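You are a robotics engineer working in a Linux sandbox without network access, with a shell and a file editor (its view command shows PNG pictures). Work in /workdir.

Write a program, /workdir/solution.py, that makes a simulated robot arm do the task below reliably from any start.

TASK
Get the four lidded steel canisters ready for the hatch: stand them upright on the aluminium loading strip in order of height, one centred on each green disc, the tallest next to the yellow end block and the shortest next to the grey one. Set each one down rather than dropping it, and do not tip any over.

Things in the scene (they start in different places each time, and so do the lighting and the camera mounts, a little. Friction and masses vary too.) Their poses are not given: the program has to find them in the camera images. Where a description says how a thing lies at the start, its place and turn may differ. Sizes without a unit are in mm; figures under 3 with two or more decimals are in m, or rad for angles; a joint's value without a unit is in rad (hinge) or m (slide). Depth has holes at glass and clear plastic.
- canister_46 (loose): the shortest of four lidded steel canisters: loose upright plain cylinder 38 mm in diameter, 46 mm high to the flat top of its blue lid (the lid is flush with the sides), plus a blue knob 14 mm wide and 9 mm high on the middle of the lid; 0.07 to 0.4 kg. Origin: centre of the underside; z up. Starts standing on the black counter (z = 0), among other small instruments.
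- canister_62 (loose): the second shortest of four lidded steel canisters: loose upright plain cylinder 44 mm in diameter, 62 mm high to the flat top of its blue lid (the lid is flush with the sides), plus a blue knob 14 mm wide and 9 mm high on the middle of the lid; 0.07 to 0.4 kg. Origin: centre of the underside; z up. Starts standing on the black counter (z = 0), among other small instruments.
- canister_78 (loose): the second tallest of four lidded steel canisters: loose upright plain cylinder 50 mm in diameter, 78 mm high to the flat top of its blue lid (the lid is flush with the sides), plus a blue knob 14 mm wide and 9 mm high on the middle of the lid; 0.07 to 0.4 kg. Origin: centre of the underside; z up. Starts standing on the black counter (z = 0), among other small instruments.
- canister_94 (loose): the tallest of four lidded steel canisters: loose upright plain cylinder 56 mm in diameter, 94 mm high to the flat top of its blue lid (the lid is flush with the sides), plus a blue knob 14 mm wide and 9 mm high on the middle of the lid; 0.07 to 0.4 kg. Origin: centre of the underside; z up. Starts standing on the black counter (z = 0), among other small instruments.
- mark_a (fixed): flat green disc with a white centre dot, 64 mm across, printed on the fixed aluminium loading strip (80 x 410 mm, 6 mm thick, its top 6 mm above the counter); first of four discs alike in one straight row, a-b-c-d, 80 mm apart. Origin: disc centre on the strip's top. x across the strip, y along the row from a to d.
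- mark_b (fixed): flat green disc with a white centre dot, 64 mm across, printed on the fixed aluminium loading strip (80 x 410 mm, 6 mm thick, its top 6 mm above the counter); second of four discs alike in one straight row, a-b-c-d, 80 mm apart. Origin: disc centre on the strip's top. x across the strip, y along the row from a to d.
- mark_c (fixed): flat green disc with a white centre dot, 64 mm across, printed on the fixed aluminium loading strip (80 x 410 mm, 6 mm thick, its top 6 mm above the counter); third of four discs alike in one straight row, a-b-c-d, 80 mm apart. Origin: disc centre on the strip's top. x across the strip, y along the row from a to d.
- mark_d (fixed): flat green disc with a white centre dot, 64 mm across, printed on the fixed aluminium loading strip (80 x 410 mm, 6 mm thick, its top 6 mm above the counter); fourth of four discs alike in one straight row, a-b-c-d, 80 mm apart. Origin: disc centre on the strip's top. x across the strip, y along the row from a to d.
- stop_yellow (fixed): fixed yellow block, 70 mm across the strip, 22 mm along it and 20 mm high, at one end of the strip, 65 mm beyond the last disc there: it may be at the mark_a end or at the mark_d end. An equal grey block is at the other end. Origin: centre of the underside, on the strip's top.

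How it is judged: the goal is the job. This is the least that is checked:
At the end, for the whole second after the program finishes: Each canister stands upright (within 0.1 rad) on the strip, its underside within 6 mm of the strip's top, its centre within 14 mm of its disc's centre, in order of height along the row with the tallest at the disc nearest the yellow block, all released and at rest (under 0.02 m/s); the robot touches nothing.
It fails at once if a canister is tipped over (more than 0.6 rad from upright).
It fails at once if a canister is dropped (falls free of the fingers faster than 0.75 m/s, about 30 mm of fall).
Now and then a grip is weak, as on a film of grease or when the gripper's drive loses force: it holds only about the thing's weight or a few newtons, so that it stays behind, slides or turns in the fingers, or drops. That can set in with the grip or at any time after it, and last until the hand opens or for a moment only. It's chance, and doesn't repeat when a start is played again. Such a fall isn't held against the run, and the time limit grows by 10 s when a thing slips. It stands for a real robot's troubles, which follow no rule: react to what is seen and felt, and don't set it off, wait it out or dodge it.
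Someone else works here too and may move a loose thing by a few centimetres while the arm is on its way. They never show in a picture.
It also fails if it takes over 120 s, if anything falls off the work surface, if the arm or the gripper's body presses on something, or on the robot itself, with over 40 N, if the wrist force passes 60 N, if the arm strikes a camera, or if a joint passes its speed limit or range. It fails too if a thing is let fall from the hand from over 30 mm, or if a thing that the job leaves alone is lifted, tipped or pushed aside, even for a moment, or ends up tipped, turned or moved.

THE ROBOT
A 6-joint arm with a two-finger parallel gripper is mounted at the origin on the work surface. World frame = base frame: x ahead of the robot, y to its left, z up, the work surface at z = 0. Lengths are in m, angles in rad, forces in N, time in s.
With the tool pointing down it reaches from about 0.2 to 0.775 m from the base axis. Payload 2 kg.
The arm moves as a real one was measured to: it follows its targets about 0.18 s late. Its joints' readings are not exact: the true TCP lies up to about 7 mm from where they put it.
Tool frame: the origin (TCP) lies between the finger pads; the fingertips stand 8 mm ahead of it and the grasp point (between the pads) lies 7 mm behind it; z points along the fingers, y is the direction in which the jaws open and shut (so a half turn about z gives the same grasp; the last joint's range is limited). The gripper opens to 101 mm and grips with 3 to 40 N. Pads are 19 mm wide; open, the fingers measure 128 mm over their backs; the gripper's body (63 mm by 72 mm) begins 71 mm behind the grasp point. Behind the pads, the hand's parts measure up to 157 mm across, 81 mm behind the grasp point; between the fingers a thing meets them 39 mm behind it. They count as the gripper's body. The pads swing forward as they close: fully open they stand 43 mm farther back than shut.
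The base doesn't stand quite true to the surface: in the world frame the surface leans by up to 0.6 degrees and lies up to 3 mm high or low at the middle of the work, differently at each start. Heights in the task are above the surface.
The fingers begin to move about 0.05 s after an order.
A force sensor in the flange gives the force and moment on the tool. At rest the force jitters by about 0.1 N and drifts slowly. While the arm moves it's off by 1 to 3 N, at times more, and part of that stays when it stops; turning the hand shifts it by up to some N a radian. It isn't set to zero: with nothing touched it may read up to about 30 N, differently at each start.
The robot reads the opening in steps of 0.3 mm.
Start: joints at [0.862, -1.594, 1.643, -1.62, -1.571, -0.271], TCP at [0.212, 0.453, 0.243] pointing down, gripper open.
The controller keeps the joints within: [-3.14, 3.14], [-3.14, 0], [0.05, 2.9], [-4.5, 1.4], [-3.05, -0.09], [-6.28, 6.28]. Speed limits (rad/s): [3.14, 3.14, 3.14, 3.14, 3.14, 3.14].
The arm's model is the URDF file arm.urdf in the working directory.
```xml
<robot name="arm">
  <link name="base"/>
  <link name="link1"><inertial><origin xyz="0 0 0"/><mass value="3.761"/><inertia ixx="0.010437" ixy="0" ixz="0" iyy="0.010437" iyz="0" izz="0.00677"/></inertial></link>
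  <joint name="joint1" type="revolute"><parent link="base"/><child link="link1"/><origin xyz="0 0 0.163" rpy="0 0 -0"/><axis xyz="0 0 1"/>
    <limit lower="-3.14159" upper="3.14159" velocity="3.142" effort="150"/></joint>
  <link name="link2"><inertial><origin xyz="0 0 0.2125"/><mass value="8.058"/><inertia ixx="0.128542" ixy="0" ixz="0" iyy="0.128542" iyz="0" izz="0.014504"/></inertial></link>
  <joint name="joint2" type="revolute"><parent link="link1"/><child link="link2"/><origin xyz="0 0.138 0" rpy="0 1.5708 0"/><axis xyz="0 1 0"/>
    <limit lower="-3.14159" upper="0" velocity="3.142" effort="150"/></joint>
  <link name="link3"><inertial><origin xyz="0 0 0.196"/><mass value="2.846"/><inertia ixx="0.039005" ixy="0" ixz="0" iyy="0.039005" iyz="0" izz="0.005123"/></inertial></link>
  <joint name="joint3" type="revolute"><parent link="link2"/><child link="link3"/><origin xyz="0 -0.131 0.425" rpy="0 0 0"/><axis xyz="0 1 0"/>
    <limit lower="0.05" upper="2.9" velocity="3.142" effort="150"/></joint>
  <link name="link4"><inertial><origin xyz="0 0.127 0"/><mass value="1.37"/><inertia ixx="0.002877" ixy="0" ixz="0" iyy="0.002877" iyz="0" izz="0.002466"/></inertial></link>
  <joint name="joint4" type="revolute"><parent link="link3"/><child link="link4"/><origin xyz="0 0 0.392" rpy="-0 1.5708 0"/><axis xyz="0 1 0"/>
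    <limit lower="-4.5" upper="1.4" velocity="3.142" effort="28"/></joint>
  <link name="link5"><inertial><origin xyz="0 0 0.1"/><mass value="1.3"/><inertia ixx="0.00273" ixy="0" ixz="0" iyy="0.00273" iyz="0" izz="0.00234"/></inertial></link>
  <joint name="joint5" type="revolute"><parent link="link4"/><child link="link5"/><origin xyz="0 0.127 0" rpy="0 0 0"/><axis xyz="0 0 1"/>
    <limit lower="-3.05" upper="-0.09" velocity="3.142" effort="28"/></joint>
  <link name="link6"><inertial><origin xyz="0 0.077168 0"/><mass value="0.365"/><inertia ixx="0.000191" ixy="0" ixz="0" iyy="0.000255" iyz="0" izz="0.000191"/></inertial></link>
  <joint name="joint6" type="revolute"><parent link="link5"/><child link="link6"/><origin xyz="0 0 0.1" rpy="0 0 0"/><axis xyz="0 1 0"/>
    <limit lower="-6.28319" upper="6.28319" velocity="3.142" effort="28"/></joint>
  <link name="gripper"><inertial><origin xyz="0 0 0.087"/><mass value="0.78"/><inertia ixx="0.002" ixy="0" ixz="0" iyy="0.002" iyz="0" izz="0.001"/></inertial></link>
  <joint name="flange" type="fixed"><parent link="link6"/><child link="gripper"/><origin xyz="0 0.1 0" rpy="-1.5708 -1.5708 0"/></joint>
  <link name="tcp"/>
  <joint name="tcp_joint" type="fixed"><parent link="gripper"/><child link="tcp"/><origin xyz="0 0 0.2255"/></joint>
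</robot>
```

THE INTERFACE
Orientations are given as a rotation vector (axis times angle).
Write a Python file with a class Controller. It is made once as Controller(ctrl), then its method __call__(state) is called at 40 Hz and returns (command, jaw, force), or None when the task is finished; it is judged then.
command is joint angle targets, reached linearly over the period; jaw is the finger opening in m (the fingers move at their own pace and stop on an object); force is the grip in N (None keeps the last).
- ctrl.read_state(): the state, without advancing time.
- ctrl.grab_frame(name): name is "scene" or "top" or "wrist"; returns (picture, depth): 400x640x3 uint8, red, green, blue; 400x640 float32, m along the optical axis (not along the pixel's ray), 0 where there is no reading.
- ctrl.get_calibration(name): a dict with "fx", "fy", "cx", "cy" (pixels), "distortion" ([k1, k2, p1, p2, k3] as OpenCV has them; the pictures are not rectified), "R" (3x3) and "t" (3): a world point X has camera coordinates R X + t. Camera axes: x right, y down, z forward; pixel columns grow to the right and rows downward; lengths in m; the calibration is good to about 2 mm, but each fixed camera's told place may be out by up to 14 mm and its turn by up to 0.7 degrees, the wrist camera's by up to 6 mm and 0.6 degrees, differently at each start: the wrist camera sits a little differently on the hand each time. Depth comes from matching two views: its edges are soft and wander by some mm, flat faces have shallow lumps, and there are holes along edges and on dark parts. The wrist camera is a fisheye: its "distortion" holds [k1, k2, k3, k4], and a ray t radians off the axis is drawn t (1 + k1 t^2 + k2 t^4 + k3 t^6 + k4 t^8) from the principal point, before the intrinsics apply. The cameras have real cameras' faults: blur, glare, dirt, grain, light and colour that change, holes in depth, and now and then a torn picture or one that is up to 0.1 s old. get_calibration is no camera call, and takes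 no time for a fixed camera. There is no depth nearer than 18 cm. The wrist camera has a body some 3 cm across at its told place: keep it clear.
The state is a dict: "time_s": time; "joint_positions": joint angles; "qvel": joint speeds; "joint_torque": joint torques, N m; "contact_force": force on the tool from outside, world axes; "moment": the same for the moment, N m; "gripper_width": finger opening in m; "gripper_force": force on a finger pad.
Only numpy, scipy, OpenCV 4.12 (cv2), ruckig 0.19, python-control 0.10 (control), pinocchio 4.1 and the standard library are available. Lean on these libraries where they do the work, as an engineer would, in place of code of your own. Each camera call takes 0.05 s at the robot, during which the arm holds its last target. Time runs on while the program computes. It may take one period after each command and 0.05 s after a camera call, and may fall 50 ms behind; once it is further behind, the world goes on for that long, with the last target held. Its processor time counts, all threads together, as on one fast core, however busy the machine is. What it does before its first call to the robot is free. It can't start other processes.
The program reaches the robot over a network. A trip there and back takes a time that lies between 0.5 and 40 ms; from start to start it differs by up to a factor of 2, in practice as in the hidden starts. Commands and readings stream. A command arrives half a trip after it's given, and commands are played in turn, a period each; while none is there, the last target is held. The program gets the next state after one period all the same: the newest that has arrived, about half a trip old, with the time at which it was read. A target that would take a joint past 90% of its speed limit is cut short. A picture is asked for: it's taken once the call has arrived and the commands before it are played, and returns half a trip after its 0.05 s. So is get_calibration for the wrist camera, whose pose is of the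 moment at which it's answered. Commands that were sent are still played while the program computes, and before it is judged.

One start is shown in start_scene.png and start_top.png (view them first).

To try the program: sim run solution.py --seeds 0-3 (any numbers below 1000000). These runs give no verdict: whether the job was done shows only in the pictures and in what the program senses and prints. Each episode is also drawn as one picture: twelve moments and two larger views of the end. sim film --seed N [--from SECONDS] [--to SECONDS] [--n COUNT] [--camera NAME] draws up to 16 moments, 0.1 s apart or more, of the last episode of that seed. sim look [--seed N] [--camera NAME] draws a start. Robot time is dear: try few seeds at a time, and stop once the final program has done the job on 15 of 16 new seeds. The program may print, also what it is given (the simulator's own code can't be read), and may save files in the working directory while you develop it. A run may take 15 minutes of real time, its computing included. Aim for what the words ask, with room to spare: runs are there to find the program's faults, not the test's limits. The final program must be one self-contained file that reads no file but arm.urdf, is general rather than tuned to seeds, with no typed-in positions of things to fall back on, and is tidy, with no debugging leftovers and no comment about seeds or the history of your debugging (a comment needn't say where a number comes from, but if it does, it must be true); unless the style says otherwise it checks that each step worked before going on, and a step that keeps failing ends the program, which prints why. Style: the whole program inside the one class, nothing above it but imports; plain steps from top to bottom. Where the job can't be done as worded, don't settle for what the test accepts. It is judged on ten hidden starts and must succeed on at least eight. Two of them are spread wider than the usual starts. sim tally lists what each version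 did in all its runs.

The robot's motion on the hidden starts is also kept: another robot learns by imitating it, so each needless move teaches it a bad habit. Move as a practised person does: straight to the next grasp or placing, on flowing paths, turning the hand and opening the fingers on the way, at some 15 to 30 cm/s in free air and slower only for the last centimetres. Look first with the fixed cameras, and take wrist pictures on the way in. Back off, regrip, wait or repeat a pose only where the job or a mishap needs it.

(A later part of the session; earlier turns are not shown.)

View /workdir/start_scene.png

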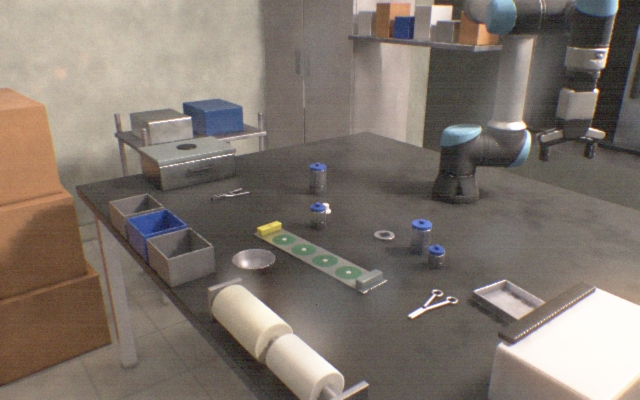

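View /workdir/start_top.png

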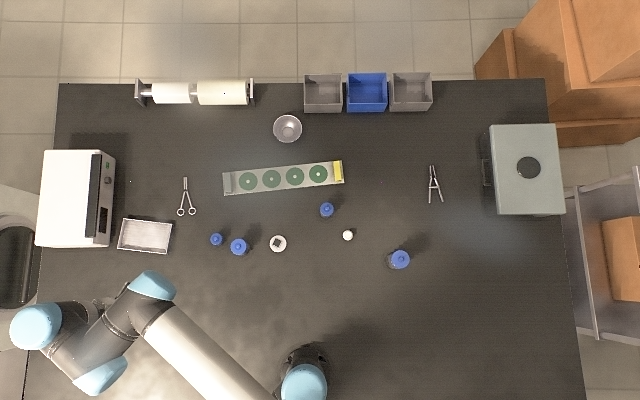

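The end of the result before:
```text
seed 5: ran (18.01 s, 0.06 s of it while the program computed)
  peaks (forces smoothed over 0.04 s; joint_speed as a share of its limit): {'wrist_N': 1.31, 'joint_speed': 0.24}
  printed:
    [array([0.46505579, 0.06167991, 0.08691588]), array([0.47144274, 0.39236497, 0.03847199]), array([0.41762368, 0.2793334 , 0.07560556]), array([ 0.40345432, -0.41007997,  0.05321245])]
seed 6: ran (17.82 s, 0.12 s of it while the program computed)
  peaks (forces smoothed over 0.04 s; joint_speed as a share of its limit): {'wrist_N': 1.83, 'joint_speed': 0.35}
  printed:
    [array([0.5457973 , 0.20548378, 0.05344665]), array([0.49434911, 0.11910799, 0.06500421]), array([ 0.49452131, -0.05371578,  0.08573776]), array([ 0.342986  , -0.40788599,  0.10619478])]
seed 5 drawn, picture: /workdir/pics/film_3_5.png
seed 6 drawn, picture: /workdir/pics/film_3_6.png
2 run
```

```bash
cd /workdir; cat > dev/b.py <<'E'
import pickle,numpy as np,cv2,pinocchio as pin
np.set_printoptions(precision=4,suppress=True,linewidth=170)
m=pin.buildModelFromUrdf('arm.urdf');D=m.createData();f=m.getFrameId('tcp')
def fk(q): pin.framesForwardKinematics(m,D,q);return D.oMf[f].homogeneous
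ims=[]
for k in range(2):
    d=pickle.load(open(f'dev/ex{k}.pkl','rb'))
    for n,tag,fr,a,b,i in d['fr']:
        print(n,tag,a['time_s'],b['time_s'],d['log'][min(i,len(d['log'])-1)][0]['time_s'],b['gripper_width'])
    W=[x for x in d['fr'] if x[0]=='wrist']
    ims+=[W[i][2][0][...,::-1] for i in (5,6,16,21)]
    if k==0:
      for st,o,p in d['log'][:135]: print(round(st['time_s'],3),p[:3],fk(st['joint_positions'])[:3,3],st['contact_force'].round(1),st['gripper_width'])
cv2.imwrite('dev/d.png',np.vstack([np.hstack([ims[i],ims[i+4]]) for i in range(4)]))
E
python3 dev/b.py; python3 -c "import matplotlib"
```

View /workdir/dev/d.png

View /workdir/pics/film_3_6.png

```text
top start 0.0083 0.0833 0.0 0.100792
wrist start 0.0833 0.15 0.0 0.100792
top start 0.15 0.225 0.0 0.100792
wrist start 0.225 0.2917 0.0 0.100792
top start 0.2917 0.3667 0.0 0.100792
wrist start 0.3667 0.4333 0.0 0.100792
scene start 0.4333 0.5083 0.0 0.100792
wrist move 1.7583 1.825 1.7583 0.100792
wrist move 2.075 2.15 2.075 0.100792
wrist move 2.4 2.4667 2.4 0.100792
wrist hover 3.3167 3.3917 3.3167 0.100792
wrist hover 3.3917 3.4583 3.3167 0.100792
wrist jaw 3.9583 4.025 3.9583 0.08497
scene jaw 4.025 4.1 3.9583 0.08497
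wrist jaw 4.6 4.6667 4.6 0.070027
scene jaw 4.6667 4.7417 4.6 0.070027
wrist jaw 5.2417 5.3083 5.2417 0.055084
scene jaw 5.3083 5.3833 5.2417 0.055084
wrist jaw 5.8833 5.95 5.8833 0.040141
scene jaw 5.95 6.025 5.8833 0.040141
wrist jaw 6.525 6.5917 6.525 0.019924
scene jaw 6.5917 6.6667 6.525 0.019924
wrist jaw 7.1667 7.2333 7.1667 -0.0
scene jaw 7.2333 7.3083 7.1667 -0.0
wrist jaw 8.5083 8.575 8.5083 0.100792
scene jaw 8.575 8.6417 8.5083 0.100792
wrist move 9.3917 9.4667 9.3917 0.100792
wrist move 9.7167 9.7833 9.7167 0.100792
wrist move 10.0333 10.1083 10.0333 0.100792
wrist move 10.3583 10.425 10.3583 0.100792
wrist move 10.675 10.75 10.675 0.100792
wrist hover 12.1 12.1667 12.1 0.100792
wrist low 13.4667 13.5417 13.4667 0.100792
wrist strip 16.2417 16.3083 16.2167 0.100792
top end 16.3083 16.3833 16.2167 0.100792
0.0 [0.212  0.4528 0.243 ] [0.212  0.4528 0.243 ] [-5.  13.2  1.4] 0.100792
0.533 [0.212  0.4528 0.243 ] [0.212  0.4528 0.243 ] [-5.1 13.3  1.4] 0.100792
0.558 [0.2121 0.4527 0.243 ] [0.212  0.4528 0.243 ] [-5.  13.3  1.5] 0.100792
0.583 [0.2124 0.4526 0.2429] [0.212  0.4528 0.243 ] [-5.1 13.4  1.6] 0.100792
0.608 [0.2127 0.4523 0.2428] [0.212  0.4528 0.243 ] [-5.1 13.2  1.6] 0.100792
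0.633 [0.2132 0.4519 0.2427] [0.212  0.4528 0.243 ] [-5.1 13.2  1.4] 0.100792
0.658 [0.2139 0.4514 0.2426] [0.212  0.4528 0.243 ] [-4.9 13.3  1.5] 0.100792
0.683 [0.2148 0.4507 0.2424] [0.2121 0.4528 0.243 ] [-5.2 13.3  1.6] 0.100792
0.708 [0.216  0.4499 0.2421] [0.2121 0.4527 0.243 ] [-5.3 13.2  1.4] 0.100792
0.733 [0.2173 0.4489 0.2418] [0.2123 0.4526 0.2429] [-5.3 13.3  1.7] 0.100792
0.758 [0.219  0.4477 0.2415] [0.2125 0.4524 0.2429] [-5.8 13.2  2.1] 0.100792
0.783 [0.2208 0.4463 0.241 ] [0.2129 0.4522 0.2428] [-6.  13.2  2. ] 0.100792
0.808 [0.223  0.4446 0.2406] [0.2133 0.4518 0.2427] [-5.6 13.3  1.9] 0.100792
0.833 [0.2255 0.4428 0.24  ] [0.2139 0.4514 0.2426] [-5.3 13.7  2.2] 0.100792
0.858 [0.2282 0.4408 0.2394] [0.2147 0.4508 0.2424] [-5.6 13.7  1.9] 0.100792
0.883 [0.2313 0.4385 0.2388] [0.2157 0.4501 0.2422] [-5.6 13.8  2.1] 0.100792
0.908 [0.2347 0.436  0.238 ] [0.2169 0.4492 0.2419] [-5.3 13.5  1.2] 0.100792
0.933 [0.2383 0.4333 0.2372] [0.2183 0.4482 0.2416] [-6.2 14.2  1.3] 0.100792
0.958 [0.2423 0.4304 0.2364] [0.2199 0.447  0.2413] [-6.3 13.6  1.1] 0.100792
0.983 [0.2465 0.4272 0.2354] [0.2218 0.4456 0.2408] [-6.3 13.7  1.6] 0.100792
1.008 [0.2511 0.4239 0.2344] [0.2239 0.444  0.2404] [-6.  14.1  1.8] 0.100792
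1.033 [0.2559 0.4203 0.2334] [0.2264 0.4423 0.2399] [-6.1 14.4  1.2] 0.100792
1.058 [0.261  0.4165 0.2323] [0.2291 0.4403 0.2393] [-6.3 13.6  1. ] 0.100792
1.083 [0.2664 0.4125 0.2311] [0.2321 0.4382 0.2387] [-6.  13.8  1.2] 0.100792
1.108 [0.2721 0.4083 0.2299] [0.2353 0.4358 0.2379] [-5.9 13.9  1.7] 0.100792
1.133 [0.278  0.4039 0.2286] [0.2389 0.4332 0.2372] [-5.5 14.4  2.4] 0.100792
1.158 [0.2841 0.3994 0.2272] [0.2428 0.4304 0.2363] [-5.4 13.9  2.1] 0.100792
1.183 [0.2905 0.3947 0.2258] [0.2469 0.4274 0.2354] [-5.8 14.   2.7] 0.100792
1.208 [0.2971 0.3898 0.2244] [0.2513 0.4242 0.2345] [-5.6 14.2  2. ] 0.100792
1.233 [0.3038 0.3848 0.2229] [0.256  0.4208 0.2335] [-4.6 13.6  1.5] 0.100792
1.258 [0.3108 0.3796 0.2214] [0.261  0.4171 0.2324] [-5.1 13.3  2.4] 0.100792
1.283 [0.3179 0.3743 0.2198] [0.2663 0.4133 0.2312] [-5.3 13.2  2. ] 0.100792
1.308 [0.3252 0.3689 0.2182] [0.2718 0.4093 0.2301] [-5.4 13.6  1.9] 0.100792
1.333 [0.3326 0.3634 0.2166] [0.2775 0.4052 0.2288] [-4.8 13.8  2.5] 0.100792
1.358 [0.3402 0.3578 0.215 ] [0.2835 0.4008 0.2275] [-5.4 13.8  1.8] 0.100792
1.383 [0.3478 0.3522 0.2133] [0.2897 0.3963 0.2262] [-5.6 13.2  1.4] 0.100792
1.408 [0.3555 0.3465 0.2116] [0.2961 0.3916 0.2248] [-6.8 13.7  1.3] 0.100792
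1.433 [0.3633 0.3407 0.2099] [0.3028 0.3868 0.2233] [-6.2 14.3  1.3] 0.100792
1.458 [0.3711 0.335  0.2082] [0.3096 0.3819 0.2219] [-5.5 14.8  2.2] 0.100792
1.483 [0.3789 0.3292 0.2065] [0.3165 0.3768 0.2203] [-6.5 13.5  1.8] 0.100792
1.508 [0.3867 0.3234 0.2048] [0.3236 0.3716 0.2187] [-6.8 12.6  2. ] 0.100792
1.533 [0.3945 0.3176 0.2031] [0.3309 0.3663 0.2172] [-5.7 13.3  2.3] 0.100792
1.558 [0.4023 0.3118 0.2014] [0.3383 0.3609 0.2157] [-5.9 12.6  3. ] 0.100792
1.583 [0.41   0.3061 0.1997] [0.3457 0.3555 0.214 ] [-6.  12.6  2.5] 0.100792
1.608 [0.4176 0.3005 0.198 ] [0.3533 0.3499 0.2124] [-7.2 13.1  2.3] 0.100792
1.633 [0.4251 0.2949 0.1964] [0.3609 0.3443 0.2107] [-7.1 13.4  1. ] 0.100792
1.658 [0.4325 0.2894 0.1948] [0.3685 0.3387 0.209 ] [-6.9 13.4  1.9] 0.100792
1.683 [0.4398 0.284  0.1932] [0.3762 0.3331 0.2074] [-6.5 13.   0.9] 0.100792
1.708 [0.447  0.2787 0.1916] [0.3838 0.3274 0.2057] [-7.4 13.7  1.4] 0.100792
1.733 [0.4539 0.2736 0.1901] [0.3915 0.3218 0.204 ] [-6.4 13.8  2.1] 0.100792
1.758 [0.4607 0.2685 0.1886] [0.3991 0.3161 0.2024] [-6.2 13.3  1.6] 0.100792
1.85 [0.4673 0.2637 0.1872] [0.426  0.296  0.1965] [-4.8 12.4  2.1] 0.100792
1.875 [0.4737 0.2589 0.1858] [0.4319 0.2914 0.1951] [-5.3 12.5  0.9] 0.100792
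1.9 [0.4798 0.2544 0.1844] [0.4369 0.2875 0.1939] [-6.1 13.4  0.8] 0.100792
1.925 [0.4857 0.25   0.1831] [0.4415 0.2839 0.1928] [-6.5 13.7  1.1] 0.100792
1.95 [0.4914 0.2458 0.1819] [0.4462 0.2803 0.1919] [-6.9 13.8  0.6] 0.100792
1.975 [0.4967 0.2418 0.1807] [0.451  0.2767 0.1909] [-7.3 13.7  1.4] 0.100792
2.0 [0.5019 0.238  0.1796] [0.4561 0.2729 0.1898] [-6.5 13.6  1.4] 0.100792
2.025 [0.5067 0.2345 0.1785] [0.4614 0.269  0.1887] [-6.6 13.9  1.5] 0.100792
2.05 [0.5112 0.2311 0.1776] [0.4668 0.265  0.1875] [-7.4 14.5  1. ] 0.100792
2.075 [0.5155 0.2279 0.1766] [0.4723 0.2609 0.1864] [-7.5 13.6  1.4] 0.100792
2.175 [0.5195 0.225  0.1758] [0.4929 0.2454 0.1817] [-5.4 12.3  0.5] 0.100792
2.2 [0.5231 0.2223 0.175 ] [0.4969 0.2424 0.1808] [-5.7 12.8  0.3] 0.100792
2.225 [0.5265 0.2198 0.1742] [0.5002 0.2398 0.18  ] [-6.  13.3  1. ] 0.100792
2.25 [0.5295 0.2175 0.1736] [0.5031 0.2375 0.1793] [-7.  13.2  1.2] 0.100792
2.275 [0.5323 0.2155 0.173 ] [0.5061 0.2353 0.1787] [-6.4 13.6  1.7] 0.100792
2.3 [0.5347 0.2137 0.1724] [0.5091 0.233  0.178 ] [-7.  14.4  1.7] 0.100792
2.325 [0.5369 0.2121 0.1719] [0.5123 0.2307 0.1774] [-6.8 13.3  1.2] 0.100792
2.35 [0.5388 0.2107 0.1715] [0.5154 0.2284 0.1767] [-6.9 14.   1.6] 0.100792
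2.375 [0.5404 0.2095 0.1712] [0.5185 0.226  0.1761] [-7.1 13.8  0.9] 0.100792
2.4 [0.5418 0.2084 0.1709] [0.5215 0.2238 0.1754] [-6.6 14.1  0.5] 0.100792
2.492 [0.5429 0.2076 0.1706] [0.5312 0.2165 0.1732] [-5.7 12.1  1.6] 0.100792
2.517 [0.5438 0.2069 0.1704] [0.5332 0.2149 0.1727] [-5.1 12.5  1.5] 0.100792
2.542 [0.5445 0.2064 0.1703] [0.5348 0.2137 0.1723] [-5.6 13.2  2.1] 0.100792
2.567 [0.5451 0.206  0.1702] [0.5363 0.2126 0.172 ] [-6.  13.4  1.9] 0.100792
2.592 [0.5454 0.2058 0.1701] [0.5376 0.2116 0.1718] [-6.6 13.7  1.4] 0.100792
2.617 [0.5456 0.2056 0.17  ] [0.5388 0.2107 0.1715] [-6.8 13.5  2.1] 0.100792
2.642 [0.5457 0.2055 0.17  ] [0.5399 0.2099 0.1713] [-6.3 13.7  1.6] 0.100792
2.667 [0.5458 0.2055 0.17  ] [0.5409 0.2091 0.171 ] [-6.  14.   1.6] 0.100792
2.692 [0.5458 0.2055 0.17  ] [0.5418 0.2084 0.1708] [-6.8 13.8  1.8] 0.100792
2.717 [0.5458 0.2055 0.17  ] [0.5426 0.2079 0.1707] [-6.4 13.6  1.7] 0.100792
2.742 [0.5458 0.2055 0.17  ] [0.5433 0.2073 0.1705] [-6.5 13.5  1.5] 0.100792
2.767 [0.5458 0.2055 0.17  ] [0.5438 0.2069 0.1704] [-6.9 13.4  1.4] 0.100792
2.792 [0.5458 0.2055 0.17  ] [0.5443 0.2066 0.1703] [-6.7 13.1  1.5] 0.100792
2.817 [0.5458 0.2055 0.17  ] [0.5446 0.2063 0.1702] [-6.8 13.   1.6] 0.100792
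2.842 [0.5458 0.2055 0.17  ] [0.5449 0.2061 0.1702] [-6.7 13.1  1.5] 0.100792
2.867 [0.5458 0.2055 0.17  ] [0.5451 0.206  0.1701] [-6.8 13.3  1.6] 0.100792
2.892 [0.5458 0.2055 0.17  ] [0.5453 0.2058 0.1701] [-6.7 13.4  1.2] 0.100792
2.917 [0.5458 0.2055 0.17  ] [0.5454 0.2058 0.1701] [-6.6 13.4  1.4] 0.100792
2.942 [0.5458 0.2055 0.17  ] [0.5455 0.2057 0.17  ] [-6.4 13.3  1.4] 0.100792
2.967 [0.5458 0.2055 0.17  ] [0.5456 0.2056 0.17  ] [-6.5 13.3  1.5] 0.100792
2.992 [0.5458 0.2055 0.17  ] [0.5456 0.2056 0.17  ] [-6.6 13.4  1.8] 0.100792
3.017 [0.5458 0.2055 0.17  ] [0.5457 0.2056 0.17  ] [-6.6 13.5  1.6] 0.100792
3.042 [0.5458 0.2055 0.17  ] [0.5457 0.2056 0.17  ] [-6.7 13.6  1.6] 0.100792
3.067 [0.5458 0.2055 0.17  ] [0.5457 0.2055 0.17  ] [-6.3 13.7  1.5] 0.100792
3.092 [0.5458 0.2055 0.17  ] [0.5457 0.2055 0.17  ] [-6.4 13.4  1.4] 0.100792
3.117 [0.5458 0.2055 0.17  ] [0.5458 0.2055 0.17  ] [-6.4 13.4  1.6] 0.100792
3.142 [0.5458 0.2055 0.17  ] [0.5458 0.2055 0.17  ] [-6.1 13.4  1.5] 0.100792
3.167 [0.5458 0.2055 0.17  ] [0.5458 0.2055 0.17  ] [-6.6 13.4  1.7] 0.100792
3.192 [0.5458 0.2055 0.17  ] [0.5458 0.2055 0.17  ] [-6.4 13.5  1.6] 0.100792
3.217 [0.5458 0.2055 0.17  ] [0.5458 0.2055 0.17  ] [-6.4 13.4  1.9] 0.100792
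3.242 [0.5458 0.2055 0.17  ] [0.5458 0.2055 0.17  ] [-6.7 13.5  1.7] 0.100792
3.267 [0.5458 0.2055 0.17  ] [0.5458 0.2055 0.17  ] [-6.7 13.5  1.5] 0.100792
3.292 [0.5458 0.2055 0.17  ] [0.5458 0.2055 0.17  ] [-6.5 13.5  1.6] 0.100792
3.317 [0.5458 0.2055 0.17  ] [0.5458 0.2055 0.17  ] [-6.3 13.5  1.6] 0.100792
3.483 [0.5458 0.2055 0.17  ] [0.5458 0.2055 0.17  ] [-6.4 13.4  1.6] 0.100792
3.508 [0.5458 0.2055 0.17  ] [0.5458 0.2055 0.17  ] [-6.5 13.6  1.7] 0.100792
3.533 [0.5458 0.2055 0.17  ] [0.5458 0.2055 0.17  ] [-6.4 13.4  2.1] 0.100499
3.558 [0.5458 0.2055 0.17  ] [0.5458 0.2055 0.17  ] [-6.3 13.4  1.3] 0.09903400000000001
3.583 [0.5458 0.2055 0.17  ] [0.5458 0.2055 0.17  ] [-6.6 13.3  1.7] 0.097569
3.608 [0.5458 0.2055 0.17  ] [0.5458 0.2055 0.17  ] [-6.5 13.1  1.4] 0.09581100000000001
3.633 [0.5458 0.2055 0.17  ] [0.5458 0.2055 0.17  ] [-6.4 13.3  1.6] 0.09376000000000001
3.658 [0.5458 0.2055 0.17  ] [0.5458 0.2055 0.17  ] [-6.5 13.1  1.8] 0.09170900000000001
3.683 [0.5458 0.2055 0.17  ] [0.5458 0.2055 0.17  ] [-6.6 13.4  1.7] 0.089365
3.708 [0.5458 0.2055 0.17  ] [0.5458 0.2055 0.17  ] [-6.5 13.2  1.6] 0.086728
3.733 [0.5458 0.2055 0.17  ] [0.5458 0.2055 0.17  ] [-6.2 13.4  1.6] 0.085263
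3.758 [0.5458 0.2055 0.17  ] [0.5458 0.2055 0.17  ] [-6.4 13.5  1.6] 0.08497
3.783 [0.5458 0.2055 0.17  ] [0.5458 0.2055 0.17  ] [-6.6 13.3  1.4] 0.08497
3.808 [0.5458 0.2055 0.17  ] [0.5458 0.2055 0.17  ] [-6.6 13.1  1.7] 0.08497
3.833 [0.5458 0.2055 0.17  ] [0.5458 0.2055 0.17  ] [-6.5 13.6  1.6] 0.08497
3.858 [0.5458 0.2055 0.17  ] [0.5458 0.2055 0.17  ] [-6.4 13.3  1.5] 0.08497
3.883 [0.5458 0.2055 0.17  ] [0.5458 0.2055 0.17  ] [-6.4 13.3  1.6] 0.08497
3.908 [0.5458 0.2055 0.17  ] [0.5458 0.2055 0.17  ] [-6.5 13.2  1.6] 0.08497
3.933 [0.5458 0.2055 0.17  ] [0.5458 0.2055 0.17  ] [-6.2 13.1  1.5] 0.08497
3.958 [0.5458 0.2055 0.17  ] [0.5458 0.2055 0.17  ] [-6.2 13.3  1.6] 0.08497
4.125 [0.5458 0.2055 0.17  ] [0.5458 0.2055 0.17  ] [-6.5 13.2  1.2] 0.08497
4.15 [0.5458 0.2055 0.17  ] [0.5458 0.2055 0.17  ] [-6.3 13.3  1.3] 0.08497
4.175 [0.5458 0.2055 0.17  ] [0.5458 0.2055 0.17  ] [-6.4 13.7  1.4] 0.084677
4.2 [0.5458 0.2055 0.17  ] [0.5458 0.2055 0.17  ] [-6.1 13.5  1.1] 0.08204
4.225 [0.5458 0.2055 0.17  ] [0.5458 0.2055 0.17  ] [-6.  13.2  1.3] 0.07911
4.25 [0.5458 0.2055 0.17  ] [0.5458 0.2055 0.17  ] [-6.3 13.4  1. ] 0.07588700000000001
4.275 [0.5458 0.2055 0.17  ] [0.5458 0.2055 0.17  ] [-6.3 13.4  1.2] 0.072664
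4.3 [0.5458 0.2055 0.17  ] [0.5458 0.2055 0.17  ] [-6.4 13.4  1.3] 0.07032000000000001
4.325 [0.5458 0.2055 0.17  ] [0.5458 0.2055 0.17  ] [-6.5 13.3  1.5] 0.070027
4.35 [0.5458 0.2055 0.17  ] [0.5458 0.2055 0.17  ] [-6.6 13.5  1.4] 0.070027
top start 0.0167 0.0917 0.0 0.100792
wrist start 0.0917 0.1667 0.0 0.100792
top start 0.1667 0.2417 0.0 0.100792
wrist start 0.2417 0.3167 0.0 0.100792
top start 0.3167 0.3917 0.0 0.100792
wrist start 0.3917 0.4667 0.0 0.100792
scene start 0.4667 0.5417 0.0 0.100792
wrist move 1.7917 1.875 1.7917 0.100792
wrist move 2.125 2.2083 2.125 0.100792
wrist move 2.4583 2.5417 2.4583 0.100792
wrist hover 3.3917 3.475 3.3917 0.100792
wrist hover 3.475 3.5417 3.3917 0.100792
wrist jaw 4.0417 4.1167 4.0417 0.08497
scene jaw 4.1167 4.1917 4.0417 0.08497
wrist jaw 4.6917 4.7667 4.6917 0.070027
scene jaw 4.7667 4.8417 4.6917 0.070027
wrist jaw 5.3417 5.4167 5.3417 0.055084
scene jaw 5.4167 5.4917 5.3417 0.055084
wrist jaw 5.9917 6.0667 5.9917 0.040141
scene jaw 6.0667 6.1417 5.9917 0.040141
wrist jaw 6.6417 6.7167 6.6417 0.019924
scene jaw 6.7167 6.7917 6.6417 0.019924
wrist jaw 7.2917 7.3667 7.2917 -0.0
scene jaw 7.3667 7.4417 7.2917 -0.0
wrist jaw 8.6417 8.725 8.6417 0.100792
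scene jaw 8.725 8.8 8.6417 0.100792
wrist move 9.55 9.6333 9.55 0.100792
wrist move 9.8833 9.9667 9.8833 0.100792
wrist move 10.2167 10.3 10.2167 0.100792
wrist move 10.55 10.6333 10.55 0.100792
wrist move 10.8833 10.9667 10.8833 0.100792
wrist hover 12.3167 12.4 12.3167 0.100792
wrist low 13.7 13.7833 13.7 0.100792
wrist strip 16.4833 16.5667 16.4583 0.100792
top end 16.5667 16.6417 16.4583 0.100792
```

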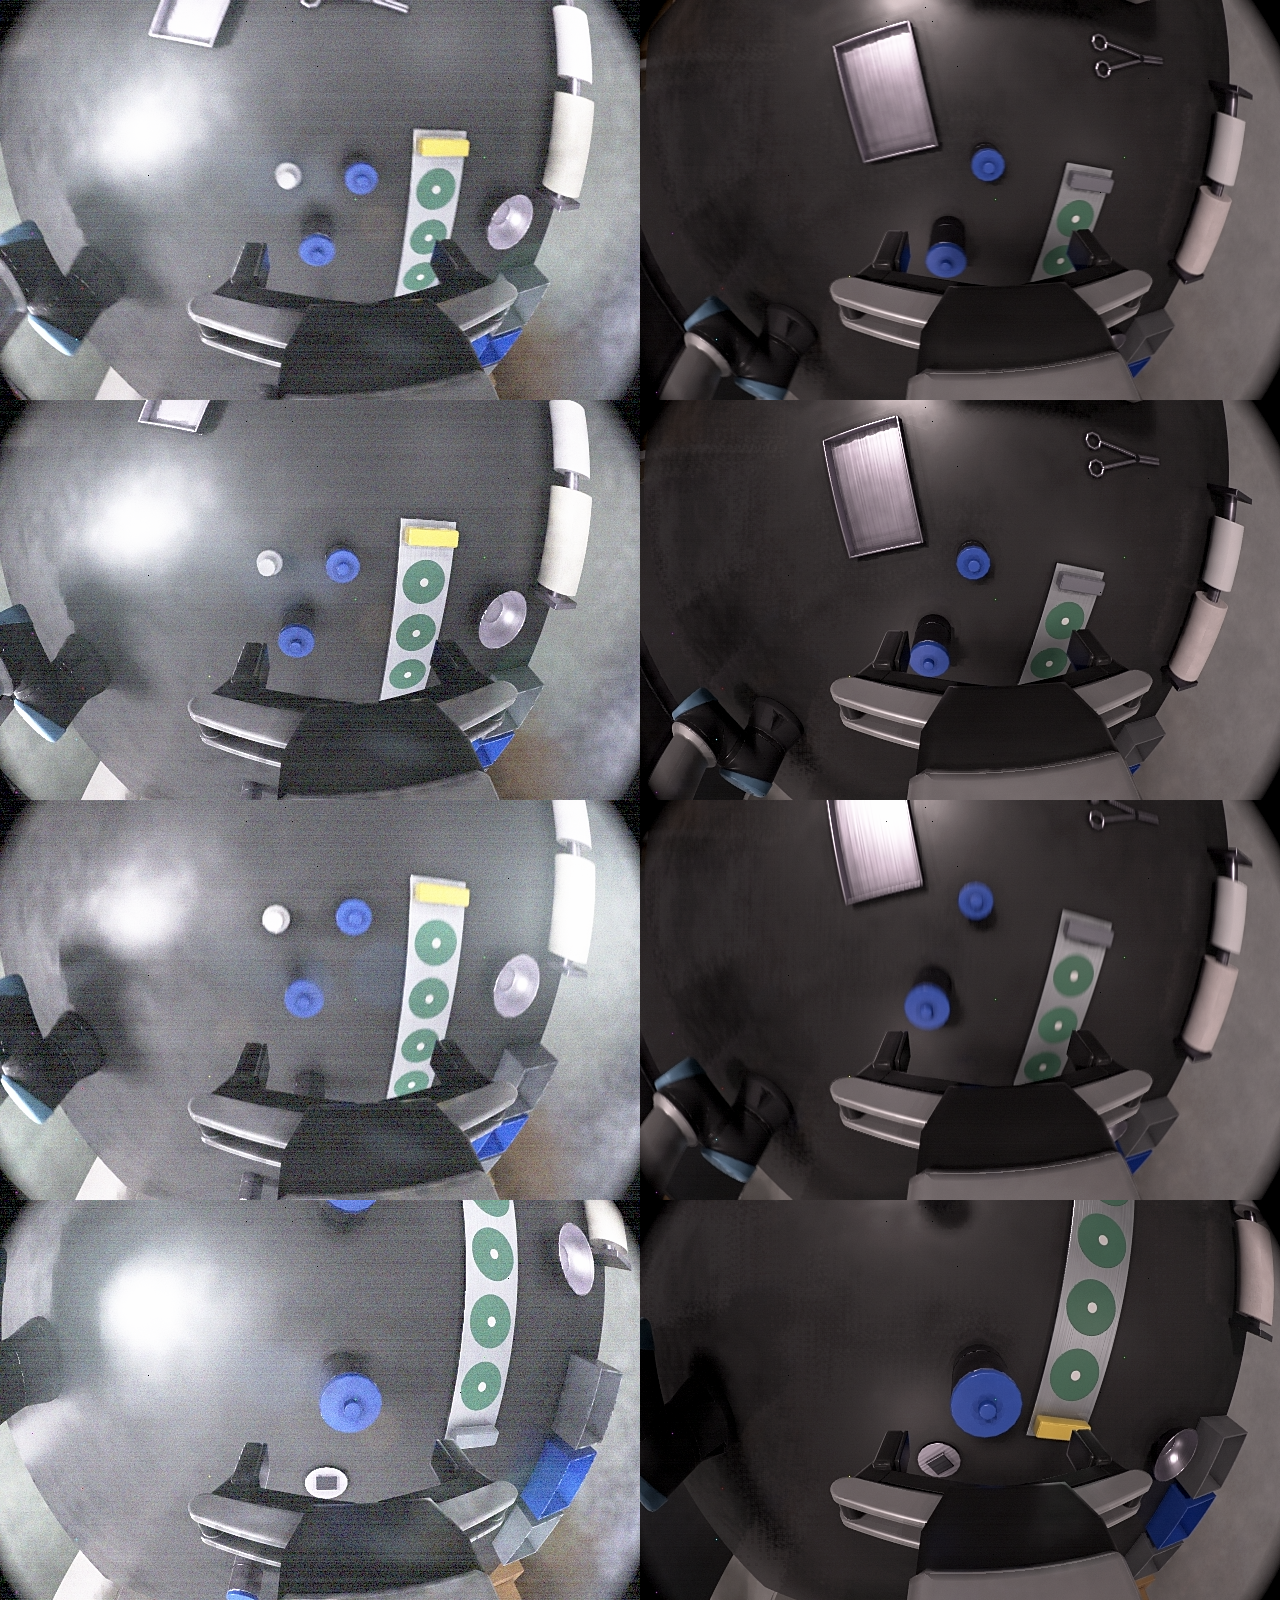

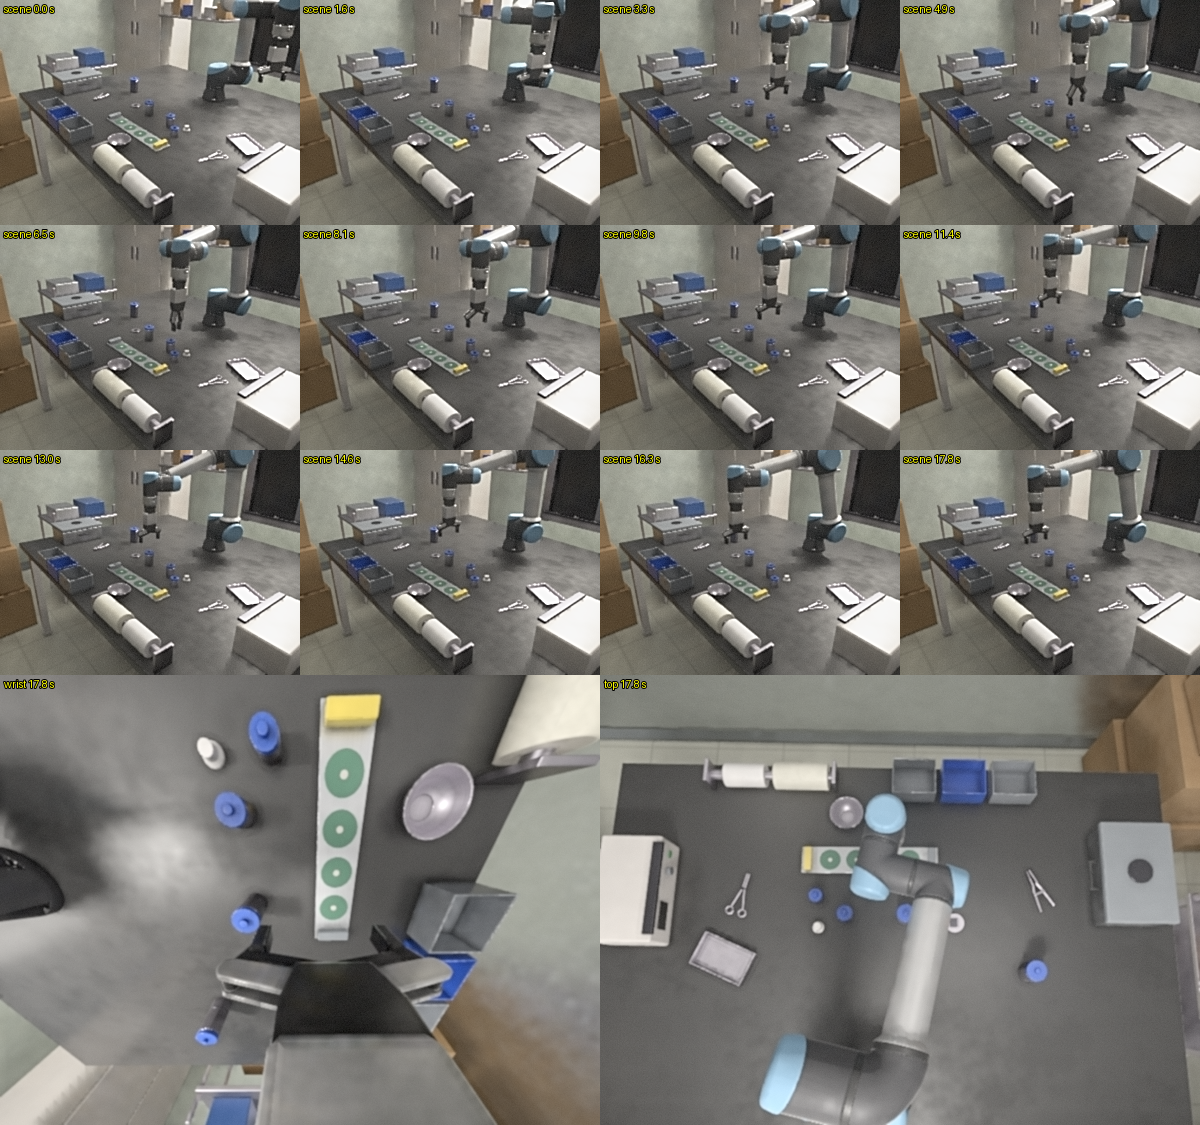

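```bash
cd /workdir; cat > dev/b.py <<'E'
import pickle,numpy as np,cv2,pinocchio as pin
import matplotlib; matplotlib.use('Agg'); import matplotlib.pyplot as plt
np.set_printoptions(precision=4,suppress=True,linewidth=170)
m=pin.buildModelFromUrdf('arm.urdf');D=m.createData();f=m.getFrameId('tcp')
def fk(q): pin.framesForwardKinematics(m,D,q);return D.oMf[f].homogeneous
fig,ax=plt.subplots(4,1,figsize=(14,12))
rows=[]
for k in range(2):
    d=pickle.load(open(f'dev/ex{k}.pkl','rb'))
    W=[x for x in d['fr'] if x[0]=='wrist']
    im=W[21][2][0].astype('f4')[150:260,290:400]
    b=im[...,2]-im[...,0]
    g=lambda x:cv2.cvtColor(np.clip(x,0,255).astype('u1'),cv2.COLOR_GRAY2BGR)
    rows.append(cv2.resize(np.hstack([im[...,::-1].astype('u1'),g(b*1.5+30),g((W[21][2][1][150:260,290:400]-.17)*2000)]),None,fx=4,fy=4,interpolation=cv2.INTER_NEAREST))
    rows.append(cv2.resize(np.hstack([W[i][2][0][170:280,265:430,::-1] for i in (8,10,11,13)]),None,fx=2,fy=2))
    t=np.array([l[0]['time_s'] for l in d['log']]);P=np.array([fk(l[0]['joint_positions'])[:3,3] for l in d['log']]);C=np.array([l[2][:3] for l in d['log']])
    ax[0].plot(t[1:],np.linalg.norm(np.diff(P,axis=0),axis=1)/np.diff(t),'.-')
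    F=np.array([l[0]['contact_force'] for l in d['log']]);ax[1+k].plot(t,F-F[0])
    ax[3].plot(t,[l[0]['gripper_width'] for l in d['log']])
plt.savefig('dev/e.png')
cv2.imwrite('dev/d.png',np.vstack(rows))
E
python3 dev/b.py
```

View /workdir/dev/d.png

View /workdir/dev/e.png

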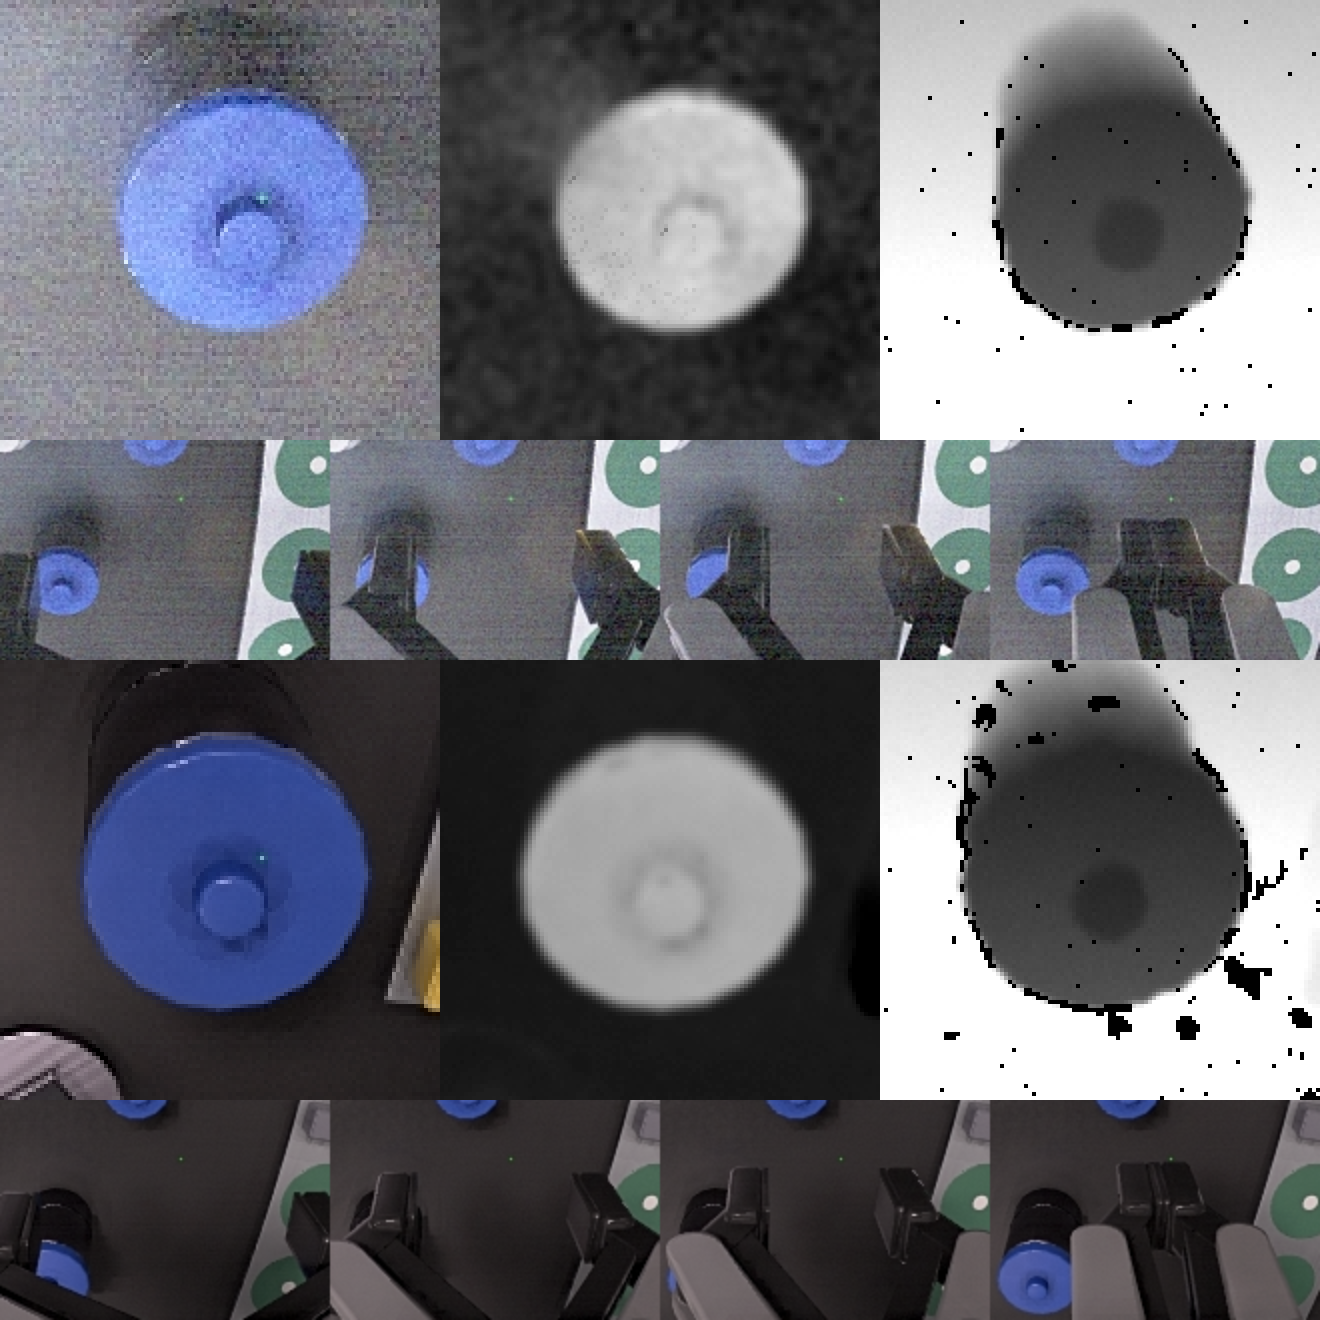

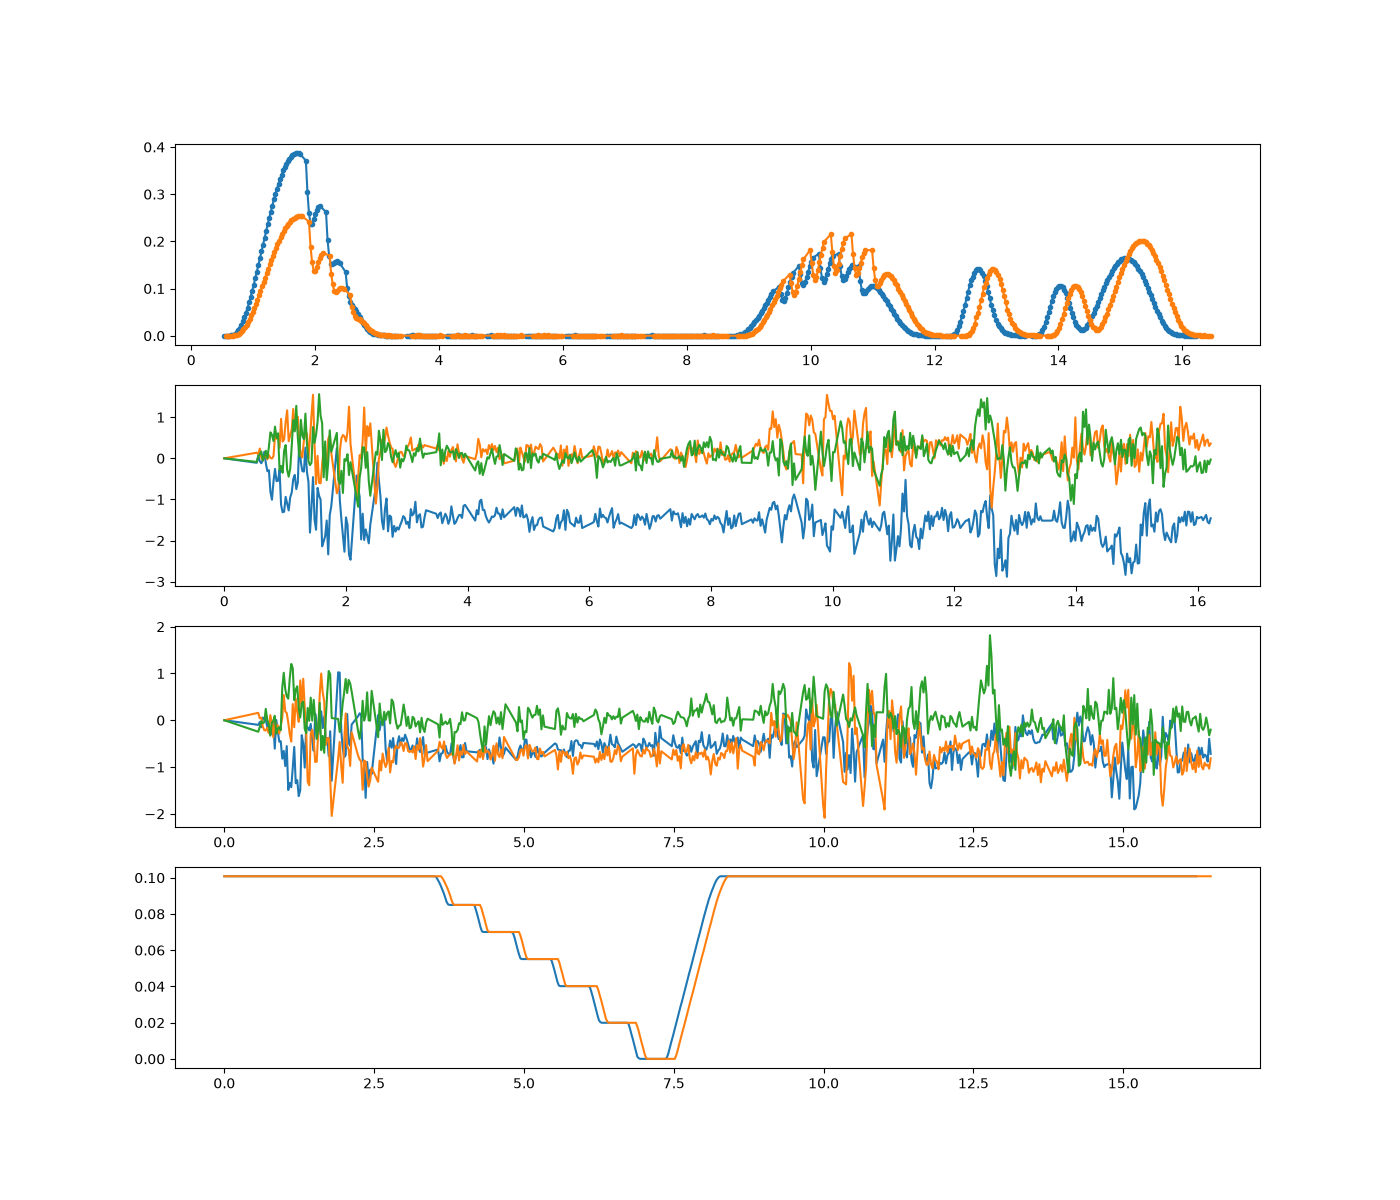

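```bash
cd /workdir; cat > dev/c.py <<'E'
import pickle,numpy as np,cv2,pinocchio as pin
from scipy.optimize import least_squares
from scipy.ndimage import map_coordinates
np.set_printoptions(precision=2,suppress=True,linewidth=170)
m=pin.buildModelFromUrdf('arm.urdf');D=m.createData();f=m.getFrameId('tcp')
def fk(q): pin.framesForwardKinematics(m,D,q);return D.oMf[f].homogeneous
ims=[]
for k in range(3):
    if k<2:
        d=pickle.load(open(f'dev/ex{k}.pkl','rb'));c=d['cal']['wrist'];q=d['log'][0][0]['joint_positions']
        W=[(x[2],x[4]['gripper_width']) for x in d['fr'] if x[0]=='wrist']
    else:
        d=pickle.load(open('dev/cap0.pkl','rb'));c=d['wrist_cal'];q=d['state']['joint_positions'];W=[(x,.1008) for x in d['wrist']]
    C=np.eye(4);C[:3,:3]=c['R'];C[:3,3]=c['t'];M=np.linalg.inv(C@fk(q));print(M[:3,3]*1e3,c['fx'],c['cx'],c['cy'])
    K=np.array([[c['fx'],0,c['cx']],[0,c['fy'],c['cy']],[0,0,1]])
    for i,((im,z),w) in enumerate(W):
        if i>9 and i not in(14,20,22): continue
        hole=cv2.medianBlur((z==0).astype('u1'),5)
        sd=cv2.distanceTransform(hole,cv2.DIST_L2,5)-cv2.distanceTransform(1-hole,cv2.DIST_L2,5);sd-=.5*np.sign(sd)
        tip=.008-.043*(.055-np.sqrt(.055**2-(w/2+.003)**2))/.0419
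        def pts(t):
            P=[]
            for s in(-1,1):
                for u in np.linspace(0,1,6):
                    P+=[(.0095,s*(w/2+.003+.007*u),tip),(.006-.012*u,s*w/2,tip),(.0095,s*(w/2+t),tip-.004-.014*u)]
            return np.array(P)
        def proj(x,t): return cv2.fisheye.projectPoints(((pts(t)-M[:3,3]-x[:3])@M[:3,:3])[None],np.zeros(3),np.zeros(3),K,c['distortion'])[0][0]
        def res(x): uv=proj(x/1e3,x[3]/1e3);return map_coordinates(sd,uv.T[::-1],order=1)-.5
        r=least_squares(res,[0,0,0,13.],loss='soft_l1',diff_step=None)
        print(k,i,w,r.x,r.fun.std().round(2))
        if i==0:
            e=cv2.resize(np.clip(im[...,::-1]*(2. if k==1 else 1),0,255).astype('u1'),None,fx=5,fy=5,interpolation=cv2.INTER_CUBIC)
            for u in proj(r.x/1e3,r.x[3]/1e3): cv2.circle(e,tuple(((u+.5)*5).astype(int)),2,(0,0,255),-1)
            ims.append(e[1100:1500,1100:2450])
cv2.imwrite('dev/d.png',np.vstack(ims))
E
python3 dev/c.py
```

View /workdir/dev/d.png

```text
[  92.68  -19.67 -165.49] 265.145 315.96 198.75
0 0 0.100792 [-0.34 -2.97  4.82 13.58] 0.74
0 1 0.100792 [-0.06 -2.74  4.4  13.99] 0.73
0 2 0.100792 [-0.2  -3.1   4.16 13.21] 0.68
0 3 0.100792 [-0.56 -2.81  4.9  13.32] 0.64
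0 4 0.100792 [-0.38 -3.01  4.53 13.35] 0.74
0 5 0.100792 [-0.18 -2.9   4.83 13.36] 0.68
0 6 0.100792 [-0.34 -2.73  4.98 13.16] 0.97
0 7 0.100792 [-0.08 -2.62  4.05 13.63] 0.59
0 8 0.08497 [-0.44 -2.52  5.03 13.09] 0.63
0 9 0.070027 [-0.47 -2.74  6.9  13.31] 0.46
0 14 0.100792 [ 0.6 -3.   4.  13.8] 0.71
0 20 0.100792 [-0.14 -2.79  4.61 13.18] 0.71
0 22 0.100792 [-0.01 -2.92  4.65 13.5 ] 0.56
[  92.69  -19.67 -165.48] 265.145 315.96 198.75
1 0 0.100792 [-2.72 -2.31 -4.03 14.13] 0.62
1 1 0.100792 [-4.07 -2.02 -2.15 12.9 ] 0.91
1 2 0.100792 [-2.86 -2.47 -3.54 13.64] 0.91
1 3 0.100792 [-3.85 -1.76 -3.05 12.94] 0.95
1 4 0.100792 [-3.61 -2.26 -2.25 13.26] 0.83
1 5 0.100792 [-3.58 -1.89 -2.51 13.15] 0.74
1 6 0.100792 [-3.17 -2.18 -2.73 13.43] 0.57
1 7 0.100792 [-4.06 -2.38 -1.95 12.76] 0.65
1 8 0.08497 [-2.81 -2.53 -3.38 13.53] 0.68
1 9 0.070027 [-2.8  -3.   -4.04 13.68] 1.06
1 14 0.100792 [-2.25 -2.03 -3.48 14.17] 0.88
1 20 0.100792 [-3.9  -2.28 -2.2  13.14] 0.66
1 22 0.100792 [-2.76 -2.38 -3.68 14.08] 0.6
[  92.69  -19.67 -165.49] 265.145 315.96 198.75
2 0 0.1008 [ 3.55 -2.75  2.32 13.61] 0.58
2 1 0.1008 [ 3.04 -2.77  2.02 13.55] 0.77
2 2 0.1008 [ 3.95 -2.76  0.66 14.11] 0.75
```

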